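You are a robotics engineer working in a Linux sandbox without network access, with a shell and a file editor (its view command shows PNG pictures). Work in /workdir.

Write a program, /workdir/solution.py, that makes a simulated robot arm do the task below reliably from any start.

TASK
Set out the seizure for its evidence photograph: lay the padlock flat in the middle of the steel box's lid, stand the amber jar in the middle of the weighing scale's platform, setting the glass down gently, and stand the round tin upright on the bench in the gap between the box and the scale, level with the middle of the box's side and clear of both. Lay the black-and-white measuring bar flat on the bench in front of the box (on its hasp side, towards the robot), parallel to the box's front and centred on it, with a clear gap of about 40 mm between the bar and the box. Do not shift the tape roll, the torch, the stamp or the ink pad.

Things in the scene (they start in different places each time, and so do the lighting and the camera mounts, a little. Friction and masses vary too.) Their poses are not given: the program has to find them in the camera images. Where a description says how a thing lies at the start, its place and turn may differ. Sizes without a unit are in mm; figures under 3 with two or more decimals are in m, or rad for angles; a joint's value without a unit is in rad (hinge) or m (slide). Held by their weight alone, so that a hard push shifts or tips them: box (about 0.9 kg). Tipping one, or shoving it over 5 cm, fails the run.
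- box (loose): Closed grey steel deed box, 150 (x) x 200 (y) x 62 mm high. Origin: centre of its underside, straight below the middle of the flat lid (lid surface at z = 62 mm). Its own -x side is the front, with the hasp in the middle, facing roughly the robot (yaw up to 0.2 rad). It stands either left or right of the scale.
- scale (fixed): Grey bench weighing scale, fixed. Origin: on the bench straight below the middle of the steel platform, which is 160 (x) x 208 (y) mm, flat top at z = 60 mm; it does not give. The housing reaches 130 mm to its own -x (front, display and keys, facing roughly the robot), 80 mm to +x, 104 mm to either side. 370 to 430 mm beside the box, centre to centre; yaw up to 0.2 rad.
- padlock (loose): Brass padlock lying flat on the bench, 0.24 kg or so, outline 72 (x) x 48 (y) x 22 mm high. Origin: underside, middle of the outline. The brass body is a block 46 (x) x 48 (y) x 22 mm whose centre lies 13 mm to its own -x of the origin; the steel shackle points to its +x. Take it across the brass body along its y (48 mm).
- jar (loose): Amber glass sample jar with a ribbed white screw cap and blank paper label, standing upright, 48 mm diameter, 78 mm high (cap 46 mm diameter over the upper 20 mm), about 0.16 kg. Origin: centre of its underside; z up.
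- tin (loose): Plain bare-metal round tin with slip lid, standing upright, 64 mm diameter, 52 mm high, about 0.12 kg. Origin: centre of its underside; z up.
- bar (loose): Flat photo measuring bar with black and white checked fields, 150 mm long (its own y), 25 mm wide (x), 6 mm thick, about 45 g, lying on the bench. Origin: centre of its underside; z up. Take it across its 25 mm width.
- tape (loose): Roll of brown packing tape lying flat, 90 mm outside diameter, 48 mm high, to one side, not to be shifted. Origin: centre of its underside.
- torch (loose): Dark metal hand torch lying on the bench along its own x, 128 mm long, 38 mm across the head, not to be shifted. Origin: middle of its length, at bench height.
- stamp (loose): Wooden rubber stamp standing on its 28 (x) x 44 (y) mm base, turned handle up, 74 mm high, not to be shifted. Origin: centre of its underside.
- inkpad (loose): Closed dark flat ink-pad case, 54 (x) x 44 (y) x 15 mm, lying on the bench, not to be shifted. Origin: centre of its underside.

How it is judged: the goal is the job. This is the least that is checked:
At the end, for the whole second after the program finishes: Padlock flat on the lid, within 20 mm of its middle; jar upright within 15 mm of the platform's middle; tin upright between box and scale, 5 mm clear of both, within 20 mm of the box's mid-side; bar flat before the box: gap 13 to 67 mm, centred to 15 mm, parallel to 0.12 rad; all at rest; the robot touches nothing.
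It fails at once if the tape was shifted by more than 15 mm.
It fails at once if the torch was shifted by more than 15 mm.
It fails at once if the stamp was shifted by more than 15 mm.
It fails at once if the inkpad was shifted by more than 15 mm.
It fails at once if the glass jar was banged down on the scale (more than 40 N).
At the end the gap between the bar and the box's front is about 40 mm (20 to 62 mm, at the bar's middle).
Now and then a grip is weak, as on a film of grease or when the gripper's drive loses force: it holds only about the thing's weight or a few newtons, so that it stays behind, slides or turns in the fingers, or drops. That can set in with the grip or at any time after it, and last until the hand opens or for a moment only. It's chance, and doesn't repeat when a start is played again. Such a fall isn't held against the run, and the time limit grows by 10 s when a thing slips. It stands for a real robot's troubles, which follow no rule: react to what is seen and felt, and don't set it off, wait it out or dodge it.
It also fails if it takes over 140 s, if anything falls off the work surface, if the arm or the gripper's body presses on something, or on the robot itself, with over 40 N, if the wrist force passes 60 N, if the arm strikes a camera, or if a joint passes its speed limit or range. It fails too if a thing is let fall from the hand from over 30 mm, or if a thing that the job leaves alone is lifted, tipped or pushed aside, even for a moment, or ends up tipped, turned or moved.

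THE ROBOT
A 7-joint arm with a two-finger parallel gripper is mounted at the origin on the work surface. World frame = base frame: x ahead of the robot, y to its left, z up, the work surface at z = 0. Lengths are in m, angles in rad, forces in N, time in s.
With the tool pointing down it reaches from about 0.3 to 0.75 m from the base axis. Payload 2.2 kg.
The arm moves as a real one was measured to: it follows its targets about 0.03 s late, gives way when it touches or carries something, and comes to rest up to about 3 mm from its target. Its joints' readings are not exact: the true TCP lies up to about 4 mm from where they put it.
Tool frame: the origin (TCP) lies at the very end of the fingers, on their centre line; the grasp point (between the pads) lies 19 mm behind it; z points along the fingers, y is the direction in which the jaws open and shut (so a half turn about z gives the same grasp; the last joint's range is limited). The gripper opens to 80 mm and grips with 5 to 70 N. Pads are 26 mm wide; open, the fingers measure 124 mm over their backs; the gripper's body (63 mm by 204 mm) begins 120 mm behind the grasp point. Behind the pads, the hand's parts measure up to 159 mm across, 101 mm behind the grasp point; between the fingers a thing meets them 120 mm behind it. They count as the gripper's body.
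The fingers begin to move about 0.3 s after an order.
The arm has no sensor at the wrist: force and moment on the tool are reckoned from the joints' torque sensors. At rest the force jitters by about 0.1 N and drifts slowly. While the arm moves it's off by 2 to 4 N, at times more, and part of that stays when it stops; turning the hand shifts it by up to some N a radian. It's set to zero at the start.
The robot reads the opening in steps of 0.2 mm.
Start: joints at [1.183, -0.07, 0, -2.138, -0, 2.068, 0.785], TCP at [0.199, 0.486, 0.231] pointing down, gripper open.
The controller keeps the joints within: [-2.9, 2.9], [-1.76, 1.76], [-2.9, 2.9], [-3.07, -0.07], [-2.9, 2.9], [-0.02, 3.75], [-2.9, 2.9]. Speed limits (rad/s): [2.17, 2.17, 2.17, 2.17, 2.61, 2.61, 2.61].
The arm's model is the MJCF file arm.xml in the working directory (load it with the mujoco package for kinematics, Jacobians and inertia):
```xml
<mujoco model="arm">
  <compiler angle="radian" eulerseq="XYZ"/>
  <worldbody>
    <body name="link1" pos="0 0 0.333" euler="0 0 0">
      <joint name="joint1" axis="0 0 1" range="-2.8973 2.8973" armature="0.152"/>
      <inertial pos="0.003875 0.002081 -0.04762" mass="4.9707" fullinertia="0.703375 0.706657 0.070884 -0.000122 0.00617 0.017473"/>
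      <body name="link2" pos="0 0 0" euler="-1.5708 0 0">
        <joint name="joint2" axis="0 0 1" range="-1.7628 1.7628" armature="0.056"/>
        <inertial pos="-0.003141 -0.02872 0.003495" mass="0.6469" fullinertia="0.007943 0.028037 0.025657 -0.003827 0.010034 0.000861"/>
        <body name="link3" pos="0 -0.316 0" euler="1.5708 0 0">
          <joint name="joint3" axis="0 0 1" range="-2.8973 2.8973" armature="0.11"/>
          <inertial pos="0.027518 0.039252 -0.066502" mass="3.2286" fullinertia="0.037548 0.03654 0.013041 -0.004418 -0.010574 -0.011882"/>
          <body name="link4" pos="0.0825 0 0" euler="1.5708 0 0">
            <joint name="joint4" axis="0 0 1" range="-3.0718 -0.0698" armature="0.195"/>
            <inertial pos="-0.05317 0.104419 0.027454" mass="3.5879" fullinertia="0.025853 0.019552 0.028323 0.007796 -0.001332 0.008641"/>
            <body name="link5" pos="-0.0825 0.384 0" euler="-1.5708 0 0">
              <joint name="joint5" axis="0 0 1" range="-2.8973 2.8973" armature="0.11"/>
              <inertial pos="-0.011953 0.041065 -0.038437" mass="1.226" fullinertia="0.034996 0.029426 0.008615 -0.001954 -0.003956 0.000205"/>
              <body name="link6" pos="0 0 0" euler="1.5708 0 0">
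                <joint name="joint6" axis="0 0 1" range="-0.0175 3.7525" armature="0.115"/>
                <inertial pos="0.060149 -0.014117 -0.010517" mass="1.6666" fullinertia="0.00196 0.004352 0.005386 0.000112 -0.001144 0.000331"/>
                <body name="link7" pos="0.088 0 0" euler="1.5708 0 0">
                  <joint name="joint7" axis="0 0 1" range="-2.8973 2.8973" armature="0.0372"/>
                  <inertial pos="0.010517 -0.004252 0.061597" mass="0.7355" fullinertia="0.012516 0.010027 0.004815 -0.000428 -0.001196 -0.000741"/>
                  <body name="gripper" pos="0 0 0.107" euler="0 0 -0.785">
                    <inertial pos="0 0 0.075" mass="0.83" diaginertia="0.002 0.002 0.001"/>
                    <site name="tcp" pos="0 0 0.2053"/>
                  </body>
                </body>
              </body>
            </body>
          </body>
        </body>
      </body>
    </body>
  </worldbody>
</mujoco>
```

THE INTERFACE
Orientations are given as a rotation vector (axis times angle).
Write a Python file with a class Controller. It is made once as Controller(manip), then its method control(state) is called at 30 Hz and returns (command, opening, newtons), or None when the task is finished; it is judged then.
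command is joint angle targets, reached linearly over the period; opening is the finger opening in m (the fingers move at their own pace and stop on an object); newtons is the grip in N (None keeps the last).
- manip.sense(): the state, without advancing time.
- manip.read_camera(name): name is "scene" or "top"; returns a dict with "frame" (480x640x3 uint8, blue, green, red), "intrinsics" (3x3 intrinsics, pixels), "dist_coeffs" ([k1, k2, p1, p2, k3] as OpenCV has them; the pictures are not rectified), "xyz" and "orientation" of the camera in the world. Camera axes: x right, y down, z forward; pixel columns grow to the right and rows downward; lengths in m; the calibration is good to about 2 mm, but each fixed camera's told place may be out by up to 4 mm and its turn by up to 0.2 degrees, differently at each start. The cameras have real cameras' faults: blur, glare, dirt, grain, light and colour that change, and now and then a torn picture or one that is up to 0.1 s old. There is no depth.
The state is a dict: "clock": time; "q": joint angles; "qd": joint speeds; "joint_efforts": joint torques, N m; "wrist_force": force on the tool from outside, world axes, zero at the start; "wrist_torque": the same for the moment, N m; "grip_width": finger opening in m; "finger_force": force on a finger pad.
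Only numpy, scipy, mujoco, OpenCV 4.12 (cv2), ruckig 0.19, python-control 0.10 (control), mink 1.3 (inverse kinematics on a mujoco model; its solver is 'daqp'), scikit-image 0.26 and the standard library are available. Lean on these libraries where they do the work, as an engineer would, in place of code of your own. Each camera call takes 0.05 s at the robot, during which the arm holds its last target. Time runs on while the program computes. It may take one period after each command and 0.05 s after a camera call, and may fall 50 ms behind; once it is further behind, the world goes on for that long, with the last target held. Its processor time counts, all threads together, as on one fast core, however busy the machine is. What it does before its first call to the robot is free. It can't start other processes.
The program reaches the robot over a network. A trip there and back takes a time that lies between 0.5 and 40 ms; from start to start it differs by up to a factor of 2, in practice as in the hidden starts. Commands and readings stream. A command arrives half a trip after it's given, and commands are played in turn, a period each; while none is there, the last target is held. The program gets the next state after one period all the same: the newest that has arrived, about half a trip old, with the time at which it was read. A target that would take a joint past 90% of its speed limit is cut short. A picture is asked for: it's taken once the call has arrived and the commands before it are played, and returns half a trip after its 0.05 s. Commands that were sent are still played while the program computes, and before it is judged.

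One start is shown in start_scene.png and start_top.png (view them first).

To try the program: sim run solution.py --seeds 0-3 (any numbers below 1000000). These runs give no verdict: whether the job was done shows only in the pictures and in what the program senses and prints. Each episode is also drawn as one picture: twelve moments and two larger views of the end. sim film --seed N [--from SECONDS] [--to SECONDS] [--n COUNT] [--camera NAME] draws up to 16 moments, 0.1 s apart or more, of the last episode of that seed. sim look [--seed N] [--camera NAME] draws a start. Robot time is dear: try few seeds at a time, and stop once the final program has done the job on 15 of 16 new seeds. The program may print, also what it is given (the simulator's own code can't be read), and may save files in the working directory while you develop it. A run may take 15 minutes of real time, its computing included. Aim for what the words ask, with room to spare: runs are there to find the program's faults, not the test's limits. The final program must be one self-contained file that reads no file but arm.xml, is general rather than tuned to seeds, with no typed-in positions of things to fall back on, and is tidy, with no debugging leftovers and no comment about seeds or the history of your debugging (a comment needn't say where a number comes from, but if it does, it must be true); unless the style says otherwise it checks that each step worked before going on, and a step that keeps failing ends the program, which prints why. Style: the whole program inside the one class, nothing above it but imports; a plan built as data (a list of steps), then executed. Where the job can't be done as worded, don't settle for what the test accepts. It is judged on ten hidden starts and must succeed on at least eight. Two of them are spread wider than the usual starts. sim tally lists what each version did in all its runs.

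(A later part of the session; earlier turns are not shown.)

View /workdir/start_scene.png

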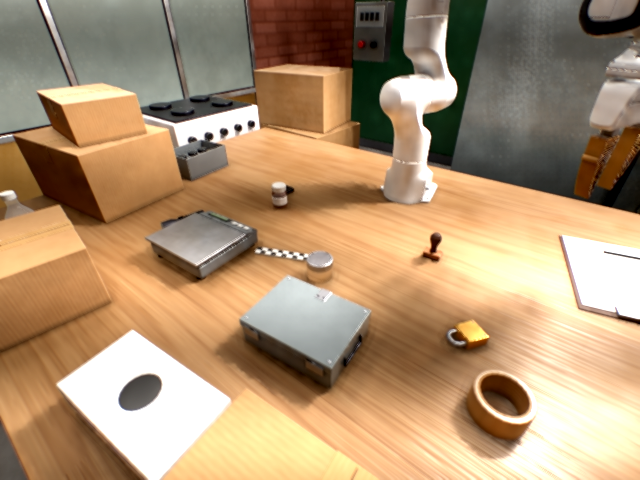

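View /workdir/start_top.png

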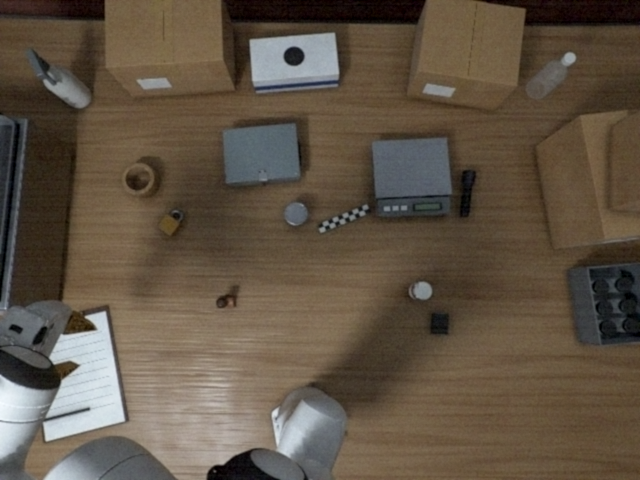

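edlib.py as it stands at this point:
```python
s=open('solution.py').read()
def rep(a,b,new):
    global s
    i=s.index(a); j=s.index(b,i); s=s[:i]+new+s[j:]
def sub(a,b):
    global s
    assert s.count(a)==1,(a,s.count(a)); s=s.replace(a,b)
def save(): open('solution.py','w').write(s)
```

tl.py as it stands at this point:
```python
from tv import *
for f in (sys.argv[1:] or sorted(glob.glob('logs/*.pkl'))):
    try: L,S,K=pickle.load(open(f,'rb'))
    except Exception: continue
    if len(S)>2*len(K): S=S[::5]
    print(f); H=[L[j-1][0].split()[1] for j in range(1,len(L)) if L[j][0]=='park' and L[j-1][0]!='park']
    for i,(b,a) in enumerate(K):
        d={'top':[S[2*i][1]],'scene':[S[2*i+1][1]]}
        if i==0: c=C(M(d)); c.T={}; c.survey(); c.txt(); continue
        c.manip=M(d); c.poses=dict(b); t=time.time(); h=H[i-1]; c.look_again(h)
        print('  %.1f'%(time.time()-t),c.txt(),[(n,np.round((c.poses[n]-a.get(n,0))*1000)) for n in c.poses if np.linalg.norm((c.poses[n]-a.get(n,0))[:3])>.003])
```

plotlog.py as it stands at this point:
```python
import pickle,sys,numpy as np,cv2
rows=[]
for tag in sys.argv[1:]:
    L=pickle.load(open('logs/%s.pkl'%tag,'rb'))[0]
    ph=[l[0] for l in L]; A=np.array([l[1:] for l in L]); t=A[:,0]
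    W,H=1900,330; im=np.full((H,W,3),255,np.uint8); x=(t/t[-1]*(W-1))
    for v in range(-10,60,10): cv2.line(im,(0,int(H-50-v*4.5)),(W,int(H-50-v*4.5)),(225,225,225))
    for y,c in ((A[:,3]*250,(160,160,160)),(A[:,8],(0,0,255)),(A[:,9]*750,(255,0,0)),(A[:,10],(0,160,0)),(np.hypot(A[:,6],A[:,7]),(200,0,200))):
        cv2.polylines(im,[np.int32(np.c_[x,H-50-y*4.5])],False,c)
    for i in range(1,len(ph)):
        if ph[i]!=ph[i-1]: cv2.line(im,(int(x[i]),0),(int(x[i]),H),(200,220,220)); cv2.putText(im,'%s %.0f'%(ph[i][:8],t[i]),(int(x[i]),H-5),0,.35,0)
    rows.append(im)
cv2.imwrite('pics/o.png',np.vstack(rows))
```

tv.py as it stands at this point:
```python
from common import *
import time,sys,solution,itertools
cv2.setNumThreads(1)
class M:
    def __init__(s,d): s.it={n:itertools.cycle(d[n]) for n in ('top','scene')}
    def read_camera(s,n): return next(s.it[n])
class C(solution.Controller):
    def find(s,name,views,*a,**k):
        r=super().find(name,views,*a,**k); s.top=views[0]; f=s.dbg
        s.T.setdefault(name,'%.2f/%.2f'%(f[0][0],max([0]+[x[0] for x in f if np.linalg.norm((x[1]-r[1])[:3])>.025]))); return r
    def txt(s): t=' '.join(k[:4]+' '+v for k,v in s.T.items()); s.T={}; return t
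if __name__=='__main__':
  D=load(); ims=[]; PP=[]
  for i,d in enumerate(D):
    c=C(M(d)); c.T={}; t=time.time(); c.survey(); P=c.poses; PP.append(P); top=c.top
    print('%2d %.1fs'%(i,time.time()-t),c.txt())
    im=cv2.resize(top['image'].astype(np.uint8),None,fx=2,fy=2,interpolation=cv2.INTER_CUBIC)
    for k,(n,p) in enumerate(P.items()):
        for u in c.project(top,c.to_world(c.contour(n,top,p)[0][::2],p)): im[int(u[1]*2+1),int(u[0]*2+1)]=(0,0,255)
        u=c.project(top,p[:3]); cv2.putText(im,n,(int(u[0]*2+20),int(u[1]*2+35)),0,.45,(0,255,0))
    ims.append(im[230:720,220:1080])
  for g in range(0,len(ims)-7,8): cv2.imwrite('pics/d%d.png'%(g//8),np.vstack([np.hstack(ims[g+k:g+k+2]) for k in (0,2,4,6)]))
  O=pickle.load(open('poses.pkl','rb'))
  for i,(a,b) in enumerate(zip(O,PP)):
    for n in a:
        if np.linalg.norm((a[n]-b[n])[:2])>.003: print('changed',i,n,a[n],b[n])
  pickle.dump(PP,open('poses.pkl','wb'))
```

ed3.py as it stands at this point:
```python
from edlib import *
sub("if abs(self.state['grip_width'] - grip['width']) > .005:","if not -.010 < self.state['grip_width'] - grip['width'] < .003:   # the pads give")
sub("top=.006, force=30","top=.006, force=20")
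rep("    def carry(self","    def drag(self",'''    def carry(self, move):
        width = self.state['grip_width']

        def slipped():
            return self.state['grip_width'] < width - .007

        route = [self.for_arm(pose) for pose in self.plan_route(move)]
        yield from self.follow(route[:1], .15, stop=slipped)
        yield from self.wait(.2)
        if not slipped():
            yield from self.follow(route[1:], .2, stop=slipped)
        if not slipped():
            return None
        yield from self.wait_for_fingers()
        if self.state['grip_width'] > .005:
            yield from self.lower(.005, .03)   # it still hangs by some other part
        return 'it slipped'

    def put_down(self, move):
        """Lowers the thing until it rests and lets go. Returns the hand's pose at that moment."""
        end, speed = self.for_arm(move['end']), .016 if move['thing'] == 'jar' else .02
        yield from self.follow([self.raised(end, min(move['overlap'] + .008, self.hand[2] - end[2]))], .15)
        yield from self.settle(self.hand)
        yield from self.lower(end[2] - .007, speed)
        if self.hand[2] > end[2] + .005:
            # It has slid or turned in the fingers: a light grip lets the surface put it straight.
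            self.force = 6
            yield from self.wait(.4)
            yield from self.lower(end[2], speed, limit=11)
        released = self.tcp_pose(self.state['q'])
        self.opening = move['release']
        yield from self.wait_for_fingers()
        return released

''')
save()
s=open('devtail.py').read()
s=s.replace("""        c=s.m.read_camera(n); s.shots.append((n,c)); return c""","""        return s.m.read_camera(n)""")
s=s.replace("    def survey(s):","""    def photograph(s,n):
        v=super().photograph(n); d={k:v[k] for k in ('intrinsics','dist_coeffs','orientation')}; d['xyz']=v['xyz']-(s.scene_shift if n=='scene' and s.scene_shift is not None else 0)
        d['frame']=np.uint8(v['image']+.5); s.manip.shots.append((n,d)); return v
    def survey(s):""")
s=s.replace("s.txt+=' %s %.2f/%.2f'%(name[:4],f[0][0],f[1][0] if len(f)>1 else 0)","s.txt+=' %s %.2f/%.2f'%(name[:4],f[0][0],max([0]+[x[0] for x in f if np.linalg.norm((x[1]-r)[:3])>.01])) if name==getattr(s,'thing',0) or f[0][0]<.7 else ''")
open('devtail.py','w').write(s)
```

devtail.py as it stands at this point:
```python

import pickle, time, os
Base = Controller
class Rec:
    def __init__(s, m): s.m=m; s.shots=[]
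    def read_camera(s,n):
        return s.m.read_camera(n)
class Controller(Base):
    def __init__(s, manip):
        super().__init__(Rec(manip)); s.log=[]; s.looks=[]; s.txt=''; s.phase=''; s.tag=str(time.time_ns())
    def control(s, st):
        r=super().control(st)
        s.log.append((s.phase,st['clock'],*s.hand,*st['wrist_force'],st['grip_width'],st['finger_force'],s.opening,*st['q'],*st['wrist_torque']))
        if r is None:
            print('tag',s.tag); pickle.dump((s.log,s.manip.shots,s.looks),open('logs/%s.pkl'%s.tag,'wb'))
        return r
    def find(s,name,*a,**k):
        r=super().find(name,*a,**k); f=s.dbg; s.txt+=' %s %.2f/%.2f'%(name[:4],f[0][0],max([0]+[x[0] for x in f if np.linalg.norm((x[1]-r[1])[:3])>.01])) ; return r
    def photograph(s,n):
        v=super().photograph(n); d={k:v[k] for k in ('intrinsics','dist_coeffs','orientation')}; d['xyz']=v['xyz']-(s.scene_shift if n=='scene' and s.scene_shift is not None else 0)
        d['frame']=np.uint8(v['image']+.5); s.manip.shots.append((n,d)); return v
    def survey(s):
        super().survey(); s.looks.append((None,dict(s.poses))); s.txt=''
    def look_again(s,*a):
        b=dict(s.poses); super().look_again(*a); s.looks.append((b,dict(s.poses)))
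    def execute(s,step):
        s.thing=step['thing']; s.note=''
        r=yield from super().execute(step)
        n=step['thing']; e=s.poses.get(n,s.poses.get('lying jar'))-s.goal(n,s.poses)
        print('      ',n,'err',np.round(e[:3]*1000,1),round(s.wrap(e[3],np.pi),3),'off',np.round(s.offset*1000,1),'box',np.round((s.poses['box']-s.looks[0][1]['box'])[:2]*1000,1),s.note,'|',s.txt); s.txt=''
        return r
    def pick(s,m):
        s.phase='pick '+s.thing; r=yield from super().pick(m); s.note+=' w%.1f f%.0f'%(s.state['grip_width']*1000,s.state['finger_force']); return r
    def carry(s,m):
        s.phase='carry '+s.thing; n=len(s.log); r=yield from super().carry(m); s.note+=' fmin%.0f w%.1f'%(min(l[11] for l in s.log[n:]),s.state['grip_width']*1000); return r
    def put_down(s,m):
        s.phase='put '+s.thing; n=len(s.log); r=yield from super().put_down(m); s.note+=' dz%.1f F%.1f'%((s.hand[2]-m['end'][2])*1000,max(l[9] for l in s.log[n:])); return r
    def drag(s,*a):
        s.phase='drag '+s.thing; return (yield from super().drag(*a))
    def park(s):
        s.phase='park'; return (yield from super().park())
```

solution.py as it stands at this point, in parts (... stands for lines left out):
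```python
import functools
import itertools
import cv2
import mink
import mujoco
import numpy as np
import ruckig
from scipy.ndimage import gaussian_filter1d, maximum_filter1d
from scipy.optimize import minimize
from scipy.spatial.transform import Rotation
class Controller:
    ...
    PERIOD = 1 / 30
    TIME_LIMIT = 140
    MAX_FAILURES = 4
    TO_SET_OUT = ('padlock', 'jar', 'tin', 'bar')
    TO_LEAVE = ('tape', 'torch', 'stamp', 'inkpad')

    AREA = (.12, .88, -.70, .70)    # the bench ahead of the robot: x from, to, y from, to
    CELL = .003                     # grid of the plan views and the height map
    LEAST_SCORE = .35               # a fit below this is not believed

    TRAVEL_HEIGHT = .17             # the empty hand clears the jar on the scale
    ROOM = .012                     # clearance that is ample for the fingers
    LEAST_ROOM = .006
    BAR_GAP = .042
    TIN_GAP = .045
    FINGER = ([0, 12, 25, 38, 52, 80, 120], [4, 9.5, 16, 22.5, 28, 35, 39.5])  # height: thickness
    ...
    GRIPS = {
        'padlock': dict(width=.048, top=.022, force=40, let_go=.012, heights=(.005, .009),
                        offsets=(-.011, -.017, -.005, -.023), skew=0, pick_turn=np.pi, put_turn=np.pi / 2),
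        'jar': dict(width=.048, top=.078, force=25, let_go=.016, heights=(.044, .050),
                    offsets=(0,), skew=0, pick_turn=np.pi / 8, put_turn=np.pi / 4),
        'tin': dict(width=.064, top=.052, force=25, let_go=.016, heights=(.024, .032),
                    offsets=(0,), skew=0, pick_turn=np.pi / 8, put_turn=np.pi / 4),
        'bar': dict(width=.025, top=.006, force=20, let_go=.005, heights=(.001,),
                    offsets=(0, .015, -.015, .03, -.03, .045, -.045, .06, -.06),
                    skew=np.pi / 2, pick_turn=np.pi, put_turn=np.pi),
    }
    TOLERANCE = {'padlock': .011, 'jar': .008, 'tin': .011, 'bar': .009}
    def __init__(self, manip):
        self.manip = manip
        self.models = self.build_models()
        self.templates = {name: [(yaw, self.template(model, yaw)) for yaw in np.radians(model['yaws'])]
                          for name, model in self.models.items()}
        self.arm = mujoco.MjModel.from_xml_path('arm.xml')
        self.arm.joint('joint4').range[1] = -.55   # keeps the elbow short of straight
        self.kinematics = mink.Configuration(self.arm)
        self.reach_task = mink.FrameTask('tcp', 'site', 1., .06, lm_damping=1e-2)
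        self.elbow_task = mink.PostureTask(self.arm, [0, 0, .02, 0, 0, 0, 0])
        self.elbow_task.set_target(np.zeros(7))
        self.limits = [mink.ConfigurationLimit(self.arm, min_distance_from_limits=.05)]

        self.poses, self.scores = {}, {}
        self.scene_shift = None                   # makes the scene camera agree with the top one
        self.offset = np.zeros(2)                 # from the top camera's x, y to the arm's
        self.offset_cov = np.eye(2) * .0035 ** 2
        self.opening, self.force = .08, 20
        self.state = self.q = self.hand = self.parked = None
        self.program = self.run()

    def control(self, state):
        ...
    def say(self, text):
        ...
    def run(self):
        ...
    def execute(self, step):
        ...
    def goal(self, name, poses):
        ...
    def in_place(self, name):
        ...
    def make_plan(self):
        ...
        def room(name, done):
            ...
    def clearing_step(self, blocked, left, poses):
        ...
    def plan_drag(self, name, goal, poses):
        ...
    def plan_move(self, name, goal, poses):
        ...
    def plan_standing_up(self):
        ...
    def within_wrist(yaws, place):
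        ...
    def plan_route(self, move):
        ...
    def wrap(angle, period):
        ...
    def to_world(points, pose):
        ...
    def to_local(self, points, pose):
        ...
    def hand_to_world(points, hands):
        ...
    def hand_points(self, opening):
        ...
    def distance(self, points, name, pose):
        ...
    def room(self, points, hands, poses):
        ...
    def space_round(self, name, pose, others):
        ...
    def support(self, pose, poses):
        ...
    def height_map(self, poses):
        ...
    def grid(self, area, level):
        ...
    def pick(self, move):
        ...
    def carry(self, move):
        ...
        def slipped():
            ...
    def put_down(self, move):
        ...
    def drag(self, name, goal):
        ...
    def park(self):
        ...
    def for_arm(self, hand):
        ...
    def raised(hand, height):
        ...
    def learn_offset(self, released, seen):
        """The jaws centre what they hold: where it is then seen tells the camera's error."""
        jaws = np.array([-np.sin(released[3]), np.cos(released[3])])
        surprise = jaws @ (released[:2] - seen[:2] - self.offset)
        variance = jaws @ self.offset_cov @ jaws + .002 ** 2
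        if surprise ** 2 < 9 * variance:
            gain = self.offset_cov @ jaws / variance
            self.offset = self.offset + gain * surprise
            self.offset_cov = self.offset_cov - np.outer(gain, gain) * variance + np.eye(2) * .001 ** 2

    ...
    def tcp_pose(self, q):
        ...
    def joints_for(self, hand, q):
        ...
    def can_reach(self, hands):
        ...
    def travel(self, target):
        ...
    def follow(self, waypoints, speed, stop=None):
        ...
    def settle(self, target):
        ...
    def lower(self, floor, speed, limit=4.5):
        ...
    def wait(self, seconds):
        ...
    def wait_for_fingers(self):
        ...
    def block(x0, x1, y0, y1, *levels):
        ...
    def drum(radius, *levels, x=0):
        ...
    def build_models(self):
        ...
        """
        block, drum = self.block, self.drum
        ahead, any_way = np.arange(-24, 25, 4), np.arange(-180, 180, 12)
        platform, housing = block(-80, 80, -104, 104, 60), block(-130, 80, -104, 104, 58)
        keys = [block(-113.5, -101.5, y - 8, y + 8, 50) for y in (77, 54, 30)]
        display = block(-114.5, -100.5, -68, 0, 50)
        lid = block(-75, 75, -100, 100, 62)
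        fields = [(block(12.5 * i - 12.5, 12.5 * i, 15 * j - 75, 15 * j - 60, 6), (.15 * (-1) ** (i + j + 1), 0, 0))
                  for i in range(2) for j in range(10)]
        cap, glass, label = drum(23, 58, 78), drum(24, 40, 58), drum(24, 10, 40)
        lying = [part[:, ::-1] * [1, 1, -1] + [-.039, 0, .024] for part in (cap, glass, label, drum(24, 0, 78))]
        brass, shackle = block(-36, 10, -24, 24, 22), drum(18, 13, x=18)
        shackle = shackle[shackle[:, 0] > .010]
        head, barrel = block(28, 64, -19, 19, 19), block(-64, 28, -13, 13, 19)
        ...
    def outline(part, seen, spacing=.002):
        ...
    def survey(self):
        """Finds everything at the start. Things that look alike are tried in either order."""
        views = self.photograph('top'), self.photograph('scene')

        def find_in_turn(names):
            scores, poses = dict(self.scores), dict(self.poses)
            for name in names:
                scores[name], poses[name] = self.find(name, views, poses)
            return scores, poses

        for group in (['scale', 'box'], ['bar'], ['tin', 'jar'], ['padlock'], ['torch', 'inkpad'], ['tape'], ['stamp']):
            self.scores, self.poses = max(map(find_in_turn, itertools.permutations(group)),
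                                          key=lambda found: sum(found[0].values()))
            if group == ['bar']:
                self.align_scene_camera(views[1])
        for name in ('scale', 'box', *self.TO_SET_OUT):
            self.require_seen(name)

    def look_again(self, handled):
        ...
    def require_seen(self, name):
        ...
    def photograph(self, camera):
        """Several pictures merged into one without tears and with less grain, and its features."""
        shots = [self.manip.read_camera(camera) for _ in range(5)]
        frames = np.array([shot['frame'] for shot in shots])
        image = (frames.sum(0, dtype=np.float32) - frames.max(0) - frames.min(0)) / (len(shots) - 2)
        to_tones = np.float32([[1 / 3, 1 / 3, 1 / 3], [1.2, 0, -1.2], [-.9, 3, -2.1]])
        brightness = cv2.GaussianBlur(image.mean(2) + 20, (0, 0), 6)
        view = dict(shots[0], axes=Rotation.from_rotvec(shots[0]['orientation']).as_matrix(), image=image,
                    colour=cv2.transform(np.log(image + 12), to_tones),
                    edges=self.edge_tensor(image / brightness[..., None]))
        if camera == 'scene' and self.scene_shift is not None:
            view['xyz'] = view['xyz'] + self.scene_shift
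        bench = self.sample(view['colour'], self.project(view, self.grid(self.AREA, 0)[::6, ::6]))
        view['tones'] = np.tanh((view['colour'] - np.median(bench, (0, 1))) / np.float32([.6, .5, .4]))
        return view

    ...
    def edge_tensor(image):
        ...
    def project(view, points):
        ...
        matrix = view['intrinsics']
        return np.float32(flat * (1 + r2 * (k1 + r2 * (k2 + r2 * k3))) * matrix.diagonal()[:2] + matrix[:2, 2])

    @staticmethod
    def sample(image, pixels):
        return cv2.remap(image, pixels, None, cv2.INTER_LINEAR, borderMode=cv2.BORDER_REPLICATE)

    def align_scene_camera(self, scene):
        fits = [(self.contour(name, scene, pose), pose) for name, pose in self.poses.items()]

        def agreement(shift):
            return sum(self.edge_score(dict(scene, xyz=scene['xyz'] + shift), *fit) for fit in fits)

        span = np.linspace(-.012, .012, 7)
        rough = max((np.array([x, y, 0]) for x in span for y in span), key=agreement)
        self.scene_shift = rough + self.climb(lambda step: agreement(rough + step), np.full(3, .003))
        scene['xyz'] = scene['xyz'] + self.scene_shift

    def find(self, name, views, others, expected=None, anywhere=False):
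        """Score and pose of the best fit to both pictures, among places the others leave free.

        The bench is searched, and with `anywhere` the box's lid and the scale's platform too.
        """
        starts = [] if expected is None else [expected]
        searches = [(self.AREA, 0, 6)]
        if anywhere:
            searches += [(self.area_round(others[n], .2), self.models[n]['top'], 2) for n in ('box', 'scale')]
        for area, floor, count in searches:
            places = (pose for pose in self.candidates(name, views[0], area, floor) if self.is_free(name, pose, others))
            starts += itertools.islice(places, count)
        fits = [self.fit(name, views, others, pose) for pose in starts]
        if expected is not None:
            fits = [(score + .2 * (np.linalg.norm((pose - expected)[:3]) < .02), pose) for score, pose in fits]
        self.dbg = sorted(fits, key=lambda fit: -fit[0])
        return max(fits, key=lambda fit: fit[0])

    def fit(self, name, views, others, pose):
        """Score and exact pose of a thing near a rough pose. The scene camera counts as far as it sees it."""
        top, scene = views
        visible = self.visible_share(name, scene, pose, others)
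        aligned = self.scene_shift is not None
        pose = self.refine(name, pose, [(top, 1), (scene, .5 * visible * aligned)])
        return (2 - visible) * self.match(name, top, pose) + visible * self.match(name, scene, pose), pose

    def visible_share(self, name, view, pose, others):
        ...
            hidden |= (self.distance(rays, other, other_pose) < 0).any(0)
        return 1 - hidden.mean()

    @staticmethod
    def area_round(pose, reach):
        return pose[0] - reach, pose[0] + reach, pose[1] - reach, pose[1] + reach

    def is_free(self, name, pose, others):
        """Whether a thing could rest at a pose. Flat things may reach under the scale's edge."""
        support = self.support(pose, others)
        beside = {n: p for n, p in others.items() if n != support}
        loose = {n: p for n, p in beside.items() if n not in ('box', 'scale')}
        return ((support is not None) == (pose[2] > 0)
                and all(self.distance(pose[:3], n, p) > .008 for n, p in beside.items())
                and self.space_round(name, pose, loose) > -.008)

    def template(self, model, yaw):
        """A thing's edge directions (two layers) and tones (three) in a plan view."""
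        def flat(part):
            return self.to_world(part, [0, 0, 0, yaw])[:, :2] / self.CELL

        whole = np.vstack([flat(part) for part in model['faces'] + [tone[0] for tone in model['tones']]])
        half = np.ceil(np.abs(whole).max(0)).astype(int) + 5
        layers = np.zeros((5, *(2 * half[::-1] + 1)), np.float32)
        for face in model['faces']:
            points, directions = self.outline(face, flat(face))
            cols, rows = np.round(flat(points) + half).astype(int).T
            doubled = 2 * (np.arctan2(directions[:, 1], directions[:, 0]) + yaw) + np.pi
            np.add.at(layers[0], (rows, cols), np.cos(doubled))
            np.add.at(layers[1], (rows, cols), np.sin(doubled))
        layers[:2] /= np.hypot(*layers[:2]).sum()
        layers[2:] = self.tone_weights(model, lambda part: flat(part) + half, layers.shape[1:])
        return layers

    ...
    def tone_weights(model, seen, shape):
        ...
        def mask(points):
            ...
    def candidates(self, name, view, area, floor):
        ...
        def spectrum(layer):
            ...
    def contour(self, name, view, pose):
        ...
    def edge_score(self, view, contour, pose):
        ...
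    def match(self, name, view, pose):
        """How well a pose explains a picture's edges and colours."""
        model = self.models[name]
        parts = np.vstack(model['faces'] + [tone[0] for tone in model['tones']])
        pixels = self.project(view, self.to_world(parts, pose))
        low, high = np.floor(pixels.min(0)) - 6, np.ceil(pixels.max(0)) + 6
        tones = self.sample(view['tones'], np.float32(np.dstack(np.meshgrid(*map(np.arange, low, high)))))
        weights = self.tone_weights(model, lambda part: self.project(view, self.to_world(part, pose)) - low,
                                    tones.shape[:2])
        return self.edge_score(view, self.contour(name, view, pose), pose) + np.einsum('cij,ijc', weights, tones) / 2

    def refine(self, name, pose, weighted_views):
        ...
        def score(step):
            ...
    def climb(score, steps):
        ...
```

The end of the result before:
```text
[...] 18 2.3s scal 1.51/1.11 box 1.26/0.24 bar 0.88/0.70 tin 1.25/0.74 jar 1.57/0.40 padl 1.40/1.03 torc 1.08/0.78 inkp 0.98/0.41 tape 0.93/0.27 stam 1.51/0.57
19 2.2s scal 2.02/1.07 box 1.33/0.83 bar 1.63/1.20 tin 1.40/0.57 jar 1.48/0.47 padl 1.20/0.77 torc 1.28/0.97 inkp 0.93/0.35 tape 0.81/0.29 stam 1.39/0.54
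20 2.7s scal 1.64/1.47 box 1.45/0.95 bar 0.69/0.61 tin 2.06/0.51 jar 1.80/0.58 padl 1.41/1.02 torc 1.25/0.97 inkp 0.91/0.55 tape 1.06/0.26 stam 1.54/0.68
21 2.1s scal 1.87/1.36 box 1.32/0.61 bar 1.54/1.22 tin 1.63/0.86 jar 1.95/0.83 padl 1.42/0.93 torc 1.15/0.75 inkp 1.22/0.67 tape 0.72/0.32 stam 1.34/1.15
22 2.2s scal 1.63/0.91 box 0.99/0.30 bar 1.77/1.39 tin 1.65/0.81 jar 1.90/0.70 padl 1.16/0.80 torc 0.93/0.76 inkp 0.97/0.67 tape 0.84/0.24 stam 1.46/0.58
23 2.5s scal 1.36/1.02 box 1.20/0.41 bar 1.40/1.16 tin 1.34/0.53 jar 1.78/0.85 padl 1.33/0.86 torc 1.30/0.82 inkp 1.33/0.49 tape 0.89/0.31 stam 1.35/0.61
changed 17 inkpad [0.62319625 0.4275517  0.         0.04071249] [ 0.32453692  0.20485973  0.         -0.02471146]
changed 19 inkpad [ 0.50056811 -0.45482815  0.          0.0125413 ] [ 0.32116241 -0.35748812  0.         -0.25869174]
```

```bash
cd /workdir; cat > tc.py <<'E'
from tv import *
np.set_printoptions(precision=3,suppress=True)
def comp(c,n,V,others,k=3,**kw):
    c.find(n,V,others,**kw); seen=[]
    for sc,p in c.dbg:
        if any(np.linalg.norm((p-q)[:2])<.03 for q in seen): continue
        seen.append(p); E=[c.edge_score(v,c.contour(n,v,p),p) for v in V]; T=[c.match(n,v,p)-e for v,e in zip(V,E)]
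        near=min(c.poses,key=lambda m:np.linalg.norm((c.poses[m]-p)[:2]))
        print('   ',n,'%.2f'%sc,p,'edge',np.array(E),'tone',np.array(T),'vis %.1f'%c.visible_share(n,V[1],p,others),near,round(np.linalg.norm((c.poses[near]-p)[:2]),3))
        if len(seen)==k: break
D=load()
for i in (4,9,17,13,21,10):
    c=C(M(D[i])); c.T={}; c.survey(); V=c.photograph('top'),c.photograph('scene'); print(i)
    o={n:p for n,p in c.poses.items() if n not in('torch','inkpad','stamp')}
    if i in (21,10): comp(c,'stamp',V,{n:p for n,p in c.poses.items() if n!='stamp'})
    else: comp(c,'torch',V,o); comp(c,'inkpad',V,o)
for f in ('1799218686899225287','1799218687029180496'):
    L,S,K=pickle.load(open('logs/%s.pkl'%f,'rb'))
    c=C(M({'top':[S[0][1]],'scene':[S[1][1]]})); c.T={}; c.survey()
    c.manip=M({'top':[S[4][1]],'scene':[S[5][1]]}); c.poses=K[2][1]; V=c.photograph('top'),c.photograph('scene'); print(f)
    o={n:p for n,p in c.poses.items() if n!='jar'}
    comp(c,'jar',V,o,anywhere=True); comp(c,'lying jar',V,o,anywhere=True)
    if f.endswith('287'): cv2.imwrite('pics/o.png',np.hstack([cv2.resize(S[k][1]['frame'][100:400,100:500],None,fx=2,fy=2,interpolation=2) for k in (4,5)]))
E
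python tc.py
```

View /workdir/pics/o.png

```text
4
    torch 0.68 [ 0.552 -0.433  0.    -0.215] edge [0.191 0.051] tone [0.242 0.034] vis 0.5 torch 0.0
    torch 0.62 [ 0.591 -0.448  0.    -0.203] edge [0.236 0.091] tone [0.122 0.048] vis 0.5 torch 0.041
    torch 0.61 [ 0.317 -0.194  0.    -3.089] edge [0.065 0.199] tone [0.173 0.17 ] vis 1.0 inkpad 0.006
    inkpad 1.30 [ 0.311 -0.192  0.     0.026] edge [0.342 0.336] tone [0.265 0.352] vis 1.0 inkpad 0.0
    inkpad 0.66 [ 0.594 -0.429  0.    -0.03 ] edge [0.206 0.009] tone [ 0.123 -0.011] vis 0.0 torch 0.041
    inkpad 0.56 [ 0.384  0.136  0.    -1.451] edge [0.201 0.084] tone [0.093 0.106] vis 0.1 tin 0.049
9
    torch 1.17 [ 0.559 -0.555  0.    -0.13 ] edge [0.192 0.235] tone [0.291 0.45 ] vis 1.0 torch 0.0
    torch 0.81 [ 0.52  -0.558  0.     3.018] edge [0.183 0.14 ] tone [0.202 0.281] vis 1.0 torch 0.04
    torch 0.46 [ 0.685 -0.097  0.    -0.179] edge [0.21  0.097] tone [0.13  0.026] vis 0.9 scale 0.134
    inkpad 0.89 [ 0.598 -0.566  0.    -0.223] edge [0.178 0.206] tone [0.216 0.288] vis 1.0 inkpad 0.0
    inkpad 0.80 [ 0.518 -0.552  0.    -0.012] edge [0.142 0.216] tone [0.188 0.258] vis 1.0 torch 0.041
    inkpad 0.79 [ 0.316  0.219  0.    -0.21 ] edge [0.123 0.338] tone [0.082 0.242] vis 1.0 jar 0.102
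17
    torch 1.31 [ 0.583  0.435  0.    -0.076] edge [0.318 0.24 ] tone [0.379 0.376] vis 1.0 torch 0.0
    torch 0.93 [ 0.543  0.438  0.    -3.215] edge [0.27  0.166] tone [0.227 0.27 ] vis 1.0 torch 0.04
    torch 0.89 [ 0.621  0.436  0.    -0.   ] edge [0.249 0.143] tone [0.22  0.278] vis 1.0 torch 0.038
    inkpad 0.83 [0.623 0.428 0.    0.042] edge [0.246 0.11 ] tone [0.257 0.216] vis 1.0 torch 0.041
    inkpad 0.76 [ 0.324  0.205  0.    -0.033] edge [0.239 0.236] tone [0.184 0.039] vis 0.6 inkpad 0.0
    inkpad 0.70 [ 0.542  0.431  0.    -0.078] edge [0.278 0.035] tone [0.222 0.163] vis 1.0 torch 0.041
13
    torch 0.88 [ 0.478  0.438  0.    -3.146] edge [0.191 0.255] tone [0.183 0.251] vis 1.0 torch 0.0
    torch 0.84 [ 0.517  0.428  0.    -3.196] edge [0.246 0.05 ] tone [0.322 0.224] vis 1.0 torch 0.041
    torch 0.58 [ 0.64   0.139  0.    -0.271] edge [0.217 0.042] tone [0.185 0.011] vis 0.6 scale 0.115
    inkpad 1.01 [ 0.349 -0.208  0.     0.361] edge [0.278 0.262] tone [0.253 0.199] vis 0.7 inkpad 0.0
    inkpad 0.72 [ 0.557  0.43   0.    -0.139] edge [0.31  0.005] tone [0.198 0.207] vis 1.0 torch 0.08
    inkpad 0.71 [ 0.6    0.14   0.    -0.128] edge [0.234 0.082] tone [0.123 0.023] vis 0.0 scale 0.12
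21
    stamp 1.33 [0.372 0.242 0.    0.   ] edge [0.183 0.383] tone [0.286 0.481] vis 1.0 stamp 0.0
    stamp 1.16 [0.636 0.061 0.    0.   ] edge [0.17  0.016] tone [0.489 0.08 ] vis 0.3 scale 0.119
    stamp 1.14 [0.683 0.068 0.    0.   ] edge [0.201 0.006] tone [0.508 0.057] vis 0.3 scale 0.114
10
    stamp 0.91 [0.197 0.277 0.    0.   ] edge [0.145 0.225] tone [0.209 0.365] vis 0.7 stamp 0.0
    stamp 0.72 [ 0.555 -0.133  0.     0.   ] edge [0.086 0.077] tone [0.226 0.343] vis 1.0 scale 0.147
    stamp 0.67 [ 0.586 -0.381  0.     0.   ] edge [ 0.063 -0.057] tone [0.298 0.036] vis 0.1 tape 0.069
1799218686899225287
    jar 0.78 [0.643 0.117 0.06  0.   ] edge [0.341 0.351] tone [0.068 0.023] vis 1.0 jar 0.0
    jar 0.75 [0.275 0.652 0.    0.   ] edge [0.185 0.04 ] tone [0.162 0.358] vis 1.0 torch 0.325
    jar 0.70 [0.254 0.54  0.    0.   ] edge [0.14  0.007] tone [0.266 0.287] vis 1.0 tin 0.278
    lying jar 0.86 [ 0.226  0.561  0.    -2.903] edge [0.153 0.228] tone [0.345 0.136] vis 1.0 tin 0.309
    lying jar 0.52 [ 0.603 -0.183  0.    -1.512] edge [ 0.028 -0.003] tone [0.272 0.159] vis 0.6 box 0.12
    lying jar 0.32 [ 0.752  0.131  0.    -0.006] edge [-0.009  0.013] tone [ 0.248 -0.018] vis 0.8 jar 0.109
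1799218687029180496
    jar 0.86 [0.272 0.669 0.    0.   ] edge [0.247 0.002] tone [0.256 0.353] vis 1.0 torch 0.379
    jar 0.68 [0.239 0.532 0.    0.   ] edge [ 0.138 -0.019] tone [0.352 0.208] vis 1.0 stamp 0.32
    jar 0.40 [0.173 0.617 0.    0.   ] edge [0.214 0.012] tone [0.158 0.014] vis 1.0 stamp 0.425
    lying jar 0.89 [ 0.225  0.564  0.    -2.855] edge [0.147 0.183] tone [0.353 0.204] vis 1.0 stamp 0.354
    lying jar 0.69 [ 0.273  0.575  0.    -2.844] edge [0.088 0.078] tone [0.363 0.157] vis 1.0 torch 0.332
    lying jar 0.64 [0.626 0.05  0.    1.632] edge [0.062 0.   ] tone [ 0.388 -0.008] vis 0.6 jar 0.131
```

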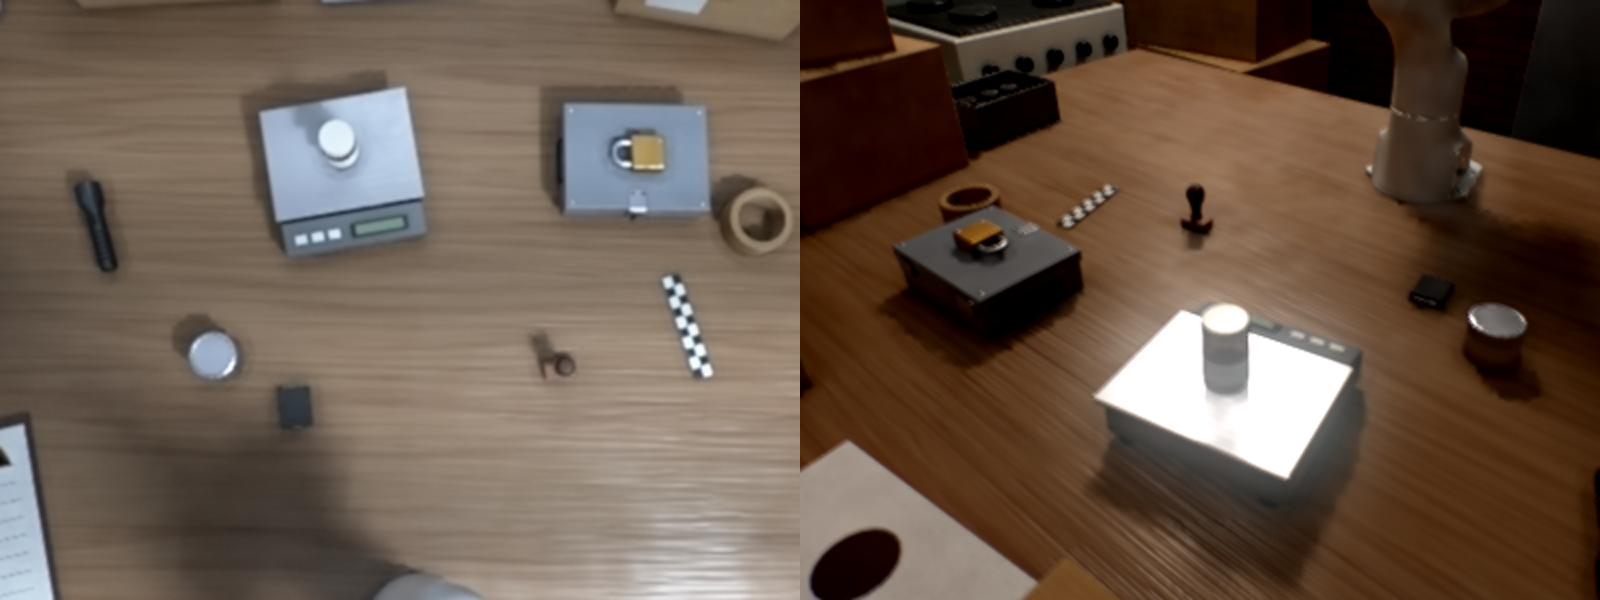

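```bash
cd /workdir; cat > ed6.py <<'E'
from edlib import *
rep("    def is_free(self","    def template(",'''    def is_free(self, name, pose, others):
        """Whether a thing could rest at a pose. The bar is flat enough to reach under the scale."""
        support = self.support(pose, others)
        beside = {n: p for n, p in others.items() if n != support}
        solid = {n: p for n, p in beside.items() if (name, n) != ('bar', 'scale')}
        return ((support is not None) == (pose[2] > 0)
                and all(self.distance(pose[:3], n, p) > 0 for n, p in beside.items())
                and self.space_round(name, pose, solid) > -.008)

''')
rep("        for area, floor, count in searches","        self.dbg",'''        hand = cv2.convexHull(self.project(views[0], self.hand_to_world(self.hand_points(.08), self.parked[None])[0]))

        def possible(pose):
            pixel = self.project(views[0], pose[:3] + [0, 0, self.models[name]['level']])
            return cv2.pointPolygonTest(hand, pixel.tolist(), True) < -8 and self.is_free(name, pose, others)

        for area, floor, count in searches:
            starts += itertools.islice(filter(possible, self.candidates(name, views[0], area, floor)), count)
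        fits = []
        for start in starts:
            score, pose = self.fit(name, views, others, start)
            as_expected = expected is not None and np.linalg.norm((pose - expected)[:3]) < .02
            fits.append((score + .3 * as_expected - (not possible(pose)), pose))
''')
sub("return self.edge_score(view, self.contour(name, view, pose), pose) + np.einsum","return 2 * self.edge_score(view, self.contour(name, view, pose), pose) + np.einsum")
sub("LEAST_SCORE = .35 ","LEAST_SCORE = .6  ")
save()
E
python ed6.py; sed -i 's/^class C(solution.Controller):/class C(solution.Controller):\n    def __init__(s,m): super().__init__(m); s.parked=np.array([.199,.486,.231,1.183,0])/' tv.py
export OMP_NUM_THREADS=1; python tv.py > a.txt & python tl.py | grep -v logs | tr '\n' ' '; wait; cat a.txt
```

```text
  0.5 padl 2.10/1.62 []   0.6 jar 2.72/0.60 lyin 0.81/0.55 []   0.2 tin 2.77/0.53 []   0.6 bar 2.65/1.88 []   0.6 padl 1.91/1.42 []   0.7 jar 1.72/0.66 lyin 0.76/0.67 []   0.3 tin 2.45/0.44 []   0.6 bar 2.36/1.67 []   0.5 padl 1.81/1.36 []   0.6 jar 2.03/0.54 lyin 0.89/0.38 []   0.2 tin 2.97/0.54 []   0.5 bar 2.41/1.63 []   0.5 bar 2.05/1.33 []   0.6 padl 2.25/1.73 []   0.7 jar 1.78/0.70 lyin 0.52/0.36 []   0.3 tin 2.91/0.66 []   0.6 bar 2.13/1.46 []   0.5 padl 1.92/0.58 []   0.7 jar 2.47/0.52 lyin 0.67/0.61 []   0.2 tin 2.84/0.80 []   0.2 tin 2.17/0.80 []   0.5 bar 2.89/2.02 []   0.5 bar 2.51/1.72 []   0.7 padl 2.10/1.49 []   0.7 jar 2.09/0.54 lyin 0.66/0.46 []   0.2 tin 2.69/0.48 []   0.6 bar 2.32/1.71 []   0.5 padl 2.20/1.52 []   0.6 jar 1.93/0.55 lyin 0.82/0.69 []   0.2 tin 2.56/0.46 []   0.6 bar 2.67/1.89 []  0 2.9s scal 2.32/1.48 box 1.73/0.49 bar 1.84/1.56 tin 2.38/1.22 jar 2.88/0.92 padl 1.93/1.47 torc 1.68/1.34 inkp 1.90/0.99 tape 1.70/0.39 stam 1.62/0.40
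 1 2.8s scal 2.79/1.63 box 2.03/1.03 bar 1.85/1.53 tin 1.98/1.23 jar 2.78/0.61 padl 2.10/1.55 torc 1.48/1.13 inkp 1.78/1.03 tape 1.55/0.31 stam 2.02/0.31
 2 2.9s scal 2.73/1.59 box 2.02/1.05 bar 1.67/1.32 tin 2.10/1.06 jar 3.04/0.64 padl 1.87/0.84 torc 1.70/1.31 inkp 1.78/0.88 tape 1.29/0.49 stam 1.99/0.54
 3 2.8s scal 2.64/1.71 box 1.71/0.42 bar 0.99/0.83 tin 2.30/1.04 jar 2.27/0.76 padl 1.74/0.76 torc 1.62/1.27 inkp 1.48/0.49 tape 1.84/0.39 stam 2.09/0.44
 4 2.4s scal 2.77/1.48 box 2.02/0.54 bar 2.36/2.02 tin 2.48/1.18 jar 2.94/0.70 padl 1.98/1.45 torc 1.02/0.98 inkp 1.97/0.93 tape 1.51/0.39 stam 1.95/0.67
 5 2.1s scal 2.72/1.55 box 2.12/1.18 bar 1.32/1.05 tin 1.93/1.03 jar 2.72/0.45 padl 1.77/0.97 torc 1.75/1.41 inkp 1.64/1.00 tape 1.83/0.33 stam 2.13/0.73
 6 3.0s scal 3.00/1.68 box 1.89/0.47 bar 1.50/1.24 tin 2.15/1.21 jar 2.55/0.83 padl 1.68/1.16 torc 1.84/1.48 inkp 2.03/0.80 tape 1.68/0.33 stam 2.18/0.53
 7 3.2s scal 2.91/1.56 box 1.85/0.51 bar 1.67/1.34 tin 2.32/1.19 jar 2.66/0.52 padl 1.78/1.20 torc 1.85/1.51 inkp 1.65/0.72 tape 1.72/0.31 stam 2.10/0.45
 8 3.0s scal 2.54/1.57 box 2.03/0.97 bar 0.83/0.67 tin 2.14/0.93 jar 2.71/0.63 padl 1.71/1.14 torc 1.75/1.42 inkp 1.71/0.63 tape 1.77/0.31 stam 1.89/0.39
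 9 2.8s scal 2.43/1.52 box 1.63/0.47 bar 0.90/0.69 tin 2.08/1.25 jar 2.34/0.39 padl 1.77/0.84 torc 1.59/1.12 inkp 1.25/0.80 tape 1.51/0.22 stam 1.99/1.34
10 2.9s scal 2.53/1.72 box 1.98/1.12 bar 1.47/1.17 tin 1.85/1.23 jar 3.10/0.63 padl 1.75/0.82 torc 1.65/1.30 inkp 1.42/1.07 tape 1.93/0.40 stam 1.27/0.78
11 3.1s scal 2.87/1.68 box 1.96/0.34 bar 2.12/1.66 tin 2.16/1.10 jar 2.62/0.53 padl 2.01/0.68 torc 1.63/1.26 inkp 1.75/0.70 tape 1.57/0.32 stam 1.83/0.27
12 3.1s scal 2.73/1.41 box 1.85/0.85 bar 1.13/0.97 tin 2.25/0.95 jar 2.56/0.81 padl 1.67/0.83 torc 1.38/1.17 inkp 1.94/0.62 tape 1.44/0.32 stam 1.68/0.58
13 3.1s scal 2.57/1.42 box 1.83/0.99 bar 1.11/0.87 tin 2.38/1.20 jar 2.56/0.73 padl 1.72/0.81 torc 1.32/1.13 inkp 1.56/1.07 tape 1.47/0.37 stam 1.71/0.46
14 2.4s scal 2.81/1.50 box 2.01/1.11 bar 1.46/1.14 tin 2.41/1.20 jar 2.88/0.98 padl 2.12/1.64 torc 1.84/1.29 inkp 1.97/0.89 tape 1.80/0.42 stam 1.54/0.44
15 2.5s scal 2.47/1.59 box 1.83/0.45 bar 2.56/2.08 tin 2.37/1.16 jar 2.71/0.88 padl 1.90/1.42 torc 1.87/1.46 inkp 2.24/1.00 tape 1.66/0.46 stam 2.25/0.74
16 2.7s scal 2.30/1.23 box 1.40/0.69 bar 1.36/1.25 tin 2.32/1.12 jar 2.53/0.88 padl 2.08/0.75 torc 1.48/1.16 inkp 1.54/0.89 tape 1.50/0.36 stam 1.66/0.68
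17 2.9s scal 2.62/1.62 box 1.87/0.91 bar 1.21/0.96 tin 2.00/1.01 jar 2.66/0.63 padl 1.94/1.47 torc 1.88/1.38 inkp 1.23/0.80 tape 1.37/0.32 stam 1.68/0.65
18 2.9s scal 2.24/1.60 box 1.83/0.39 bar 1.23/1.00 tin 2.09/1.16 jar 2.46/0.57 padl 2.16/1.62 torc 1.65/1.25 inkp 1.71/0.72 tape 1.76/0.31 stam 2.12/0.27
19 2.8s scal 2.86/1.51 box 2.07/1.20 bar 2.37/1.77 tin 2.10/0.95 jar 2.27/0.65 padl 1.74/1.24 torc 1.87/1.49 inkp 1.54/0.61 tape 1.52/0.39 stam 2.05/0.63
20 2.1s scal 2.60/2.10 box 2.18/1.39 bar 0.94/0.87 tin 3.04/1.28 jar 2.84/0.67 padl 2.14/1.54 torc 1.80/1.43 inkp 1.44/0.94 tape 1.91/0.42 stam 2.20/0.80
21 2.3s scal 2.73/1.63 box 2.04/0.91 bar 2.15/1.72 tin 2.52/1.25 jar 2.94/0.77 padl 2.13/1.52 torc 1.63/1.07 inkp 1.93/0.97 tape 1.45/0.42 stam 1.90/0.53
22 3.0s scal 2.34/1.08 box 1.55/0.41 bar 2.58/2.06 tin 2.50/1.22 jar 2.92/0.70 padl 1.87/1.38 torc 1.29/1.15 inkp 1.57/0.80 tape 1.59/0.39 stam 2.11/0.71
23 2.9s scal 2.00/1.25 box 1.82/0.47 bar 1.98/1.67 tin 2.02/1.01 jar 2.73/1.01 padl 1.98/1.34 torc 1.87/1.28 inkp 2.12/0.65 tape 1.63/0.40 stam 1.96/0.36
changed 4 torch [ 0.55245921 -0.43324446  0.         -0.21932924] [ 0.59067227 -0.44792812  0.         -0.20295268]
changed 9 inkpad [ 0.59761893 -0.56625691  0.         -0.20521208] [ 0.31562382  0.2194357   0.         -0.21009007]
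```

```bash
cd /workdir; cat > ed7.py <<'E'
from edlib import *
sub("(['scale', 'box'], ['bar'], ['tin', 'jar'], ['padlock'], ['torch'","(['scale', 'box'], ['tin', 'jar'], ['padlock'], ['bar'], ['torch'")
sub("            if group == ['bar']:","            if 'scale' in group or 'padlock' in group:")
rep("    def align_scene_camera","    def find(",'''    def align_scene_camera(self, scene):
        """Shifts the scene camera until it agrees with the top camera on the things found so far."""
        fits = [(self.contour(name, scene, pose), pose) for name, pose in self.poses.items()]

        def agreement(xyz):
            return sum(self.edge_score(dict(scene, xyz=xyz), *fit) for fit in fits)

        span = np.linspace(-.012, .012, 7)
        rough = max((scene['xyz'] + [x, y, 0] for x in span for y in span), key=agreement)
        self.scene_xyz = scene['xyz'] = rough + self.climb(lambda step: agreement(rough + step), np.full(3, .003))

''')
sub("""        if camera == 'scene' and self.scene_shift is not None:
            view['xyz'] = view['xyz'] + self.scene_shift""","""        if camera == 'scene' and self.scene_xyz is not None:
            view['xyz'] = self.scene_xyz""")
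sub("aligned = self.scene_shift is","aligned = self.scene_xyz is")
rep("        self.scene_shift = None","        self.offset = ","        self.scene_xyz = None                     # the scene camera's place, aligned to the top camera\n")
sub("(.15 * (-1) ** (i + j + 1), 0, 0))","(.15 * (-1) ** (i + j + 1), .04, 0))")
save()
s=open('devtail.py').read()
s=s.replace("v['xyz']-(s.scene_shift if n=='scene' and s.scene_shift is not None else 0)","v['xyz']")
open('devtail.py','w').write(s)
E
python ed7.py; export OMP_NUM_THREADS=1; python tv.py | sed 's/scal.*padl/padl/'; python - <<'E'
import cv2,numpy as np
a=cv2.imread('pics/d0.png');b=cv2.imread('pics/d1.png');c=cv2.imread('pics/d2.png')
cv2.imwrite('pics/o.png',np.hstack([cv2.resize(x,None,fx=2,fy=2) for x in (a[1030:1280,600:860],b[1080:1330,860:1120],c[1530:1780,600:860])]))
E
```

View /workdir/pics/o.png

```text
 0 2.4s padl 1.90/1.45 bar 2.29/1.82 torc 1.68/1.33 inkp 1.89/0.98 tape 1.72/0.40 stam 1.66/0.39
 1 2.3s padl 2.04/1.53 bar 2.44/1.98 torc 1.59/1.22 inkp 1.76/1.01 tape 1.53/0.31 stam 1.99/0.36
 2 2.7s padl 1.87/0.84 bar 2.94/2.31 torc 1.71/1.31 inkp 1.79/0.90 tape 1.31/0.49 stam 2.00/0.54
 3 2.8s padl 1.77/0.76 bar 2.56/2.06 torc 1.56/1.27 inkp 1.51/0.50 tape 1.85/0.38 stam 2.08/0.45
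 4 2.2s padl 1.98/1.43 bar 2.83/2.30 torc 1.01/0.97 inkp 2.00/0.93 tape 1.51/0.39 stam 1.94/0.66
 5 2.2s padl 1.76/0.79 bar 2.27/1.75 torc 1.63/1.31 inkp 1.78/1.00 tape 1.90/0.38 stam 2.13/0.72
 6 2.4s padl 1.59/1.19 bar 2.20/1.74 torc 1.83/1.47 inkp 1.96/0.81 tape 1.67/0.32 stam 2.22/0.52
 7 3.0s padl 1.77/1.22 bar 2.02/1.60 torc 1.83/1.49 inkp 1.65/0.71 tape 1.72/0.31 stam 2.10/0.45
 8 2.2s padl 1.81/0.67 bar 1.92/1.55 torc 1.54/1.24 inkp 1.74/0.63 tape 1.77/0.33 stam 2.01/0.37
 9 2.2s padl 1.78/0.86 bar 1.92/1.53 torc 1.60/1.12 inkp 1.25/0.81 tape 1.51/0.21 stam 2.01/1.32
10 2.2s padl 1.75/0.82 bar 1.82/1.44 torc 1.64/1.29 inkp 1.42/1.06 tape 1.93/0.40 stam 1.27/0.78
11 2.2s padl 1.97/0.65 bar 2.77/2.15 torc 1.62/1.26 inkp 1.78/0.69 tape 1.56/0.30 stam 1.85/0.54
12 2.4s padl 1.68/0.83 bar 1.73/1.41 torc 1.39/1.17 inkp 2.02/0.57 tape 1.47/0.33 stam 1.75/0.58
13 3.0s padl 1.69/0.79 bar 2.20/1.72 torc 1.27/1.00 inkp 1.56/1.07 tape 1.48/0.35 stam 1.79/0.47
14 2.7s padl 2.13/1.63 bar 1.96/1.53 torc 1.86/1.24 inkp 1.92/0.89 tape 1.77/0.41 stam 1.57/0.43
15 3.0s padl 1.94/1.48 bar 3.29/2.60 torc 1.86/1.44 inkp 2.25/1.06 tape 1.68/0.47 stam 2.25/0.73
16 2.3s padl 2.09/0.75 bar 2.26/1.91 torc 1.52/1.19 inkp 1.58/0.88 tape 1.49/0.37 stam 1.65/0.68
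17 2.1s padl 1.94/1.47 bar 1.82/1.42 torc 1.86/1.36 inkp 1.24/0.80 tape 1.34/0.33 stam 1.69/0.65
18 2.1s padl 2.16/1.63 bar 2.11/1.71 torc 1.64/1.23 inkp 1.71/0.75 tape 1.78/0.33 stam 2.15/0.27
19 2.4s padl 1.74/1.25 bar 2.69/2.05 torc 1.88/1.49 inkp 1.51/0.62 tape 1.51/0.39 stam 2.03/0.49
20 3.3s padl 2.12/1.54 bar 1.47/1.15 torc 1.81/1.42 inkp 1.44/0.94 tape 1.90/0.41 stam 2.19/0.78
21 3.1s padl 2.08/1.52 bar 2.84/2.26 torc 1.63/1.07 inkp 1.97/0.96 tape 1.44/0.43 stam 1.91/0.56
22 2.7s padl 1.86/1.38 bar 2.97/2.35 torc 1.38/1.17 inkp 1.58/0.81 tape 1.62/0.35 stam 2.13/0.71
23 2.6s padl 1.96/1.32 bar 2.84/2.31 torc 1.87/1.29 inkp 2.12/0.64 tape 1.64/0.40 stam 1.97/0.36
changed 6 padlock [ 0.51514206 -0.33030471  0.          2.0601106 ] [ 0.51560299 -0.33381342  0.          2.08127693]
changed 8 torch [ 0.5637695  -0.40133465  0.          0.27674046] [ 0.56288723 -0.39772202  0.          0.24383223]
changed 8 inkpad [0.31498061 0.20313122 0.         0.1590395 ] [0.3100736  0.20228218 0.         0.13388402]
changed 10 stamp [0.19689709 0.27655786 0.         0.        ] [0.20078053 0.27685755 0.         0.        ]
changed 22 torch [ 0.58817137 -0.5009186   0.          0.00197996] [ 0.58537994 -0.50206224  0.         -0.04618803]
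```

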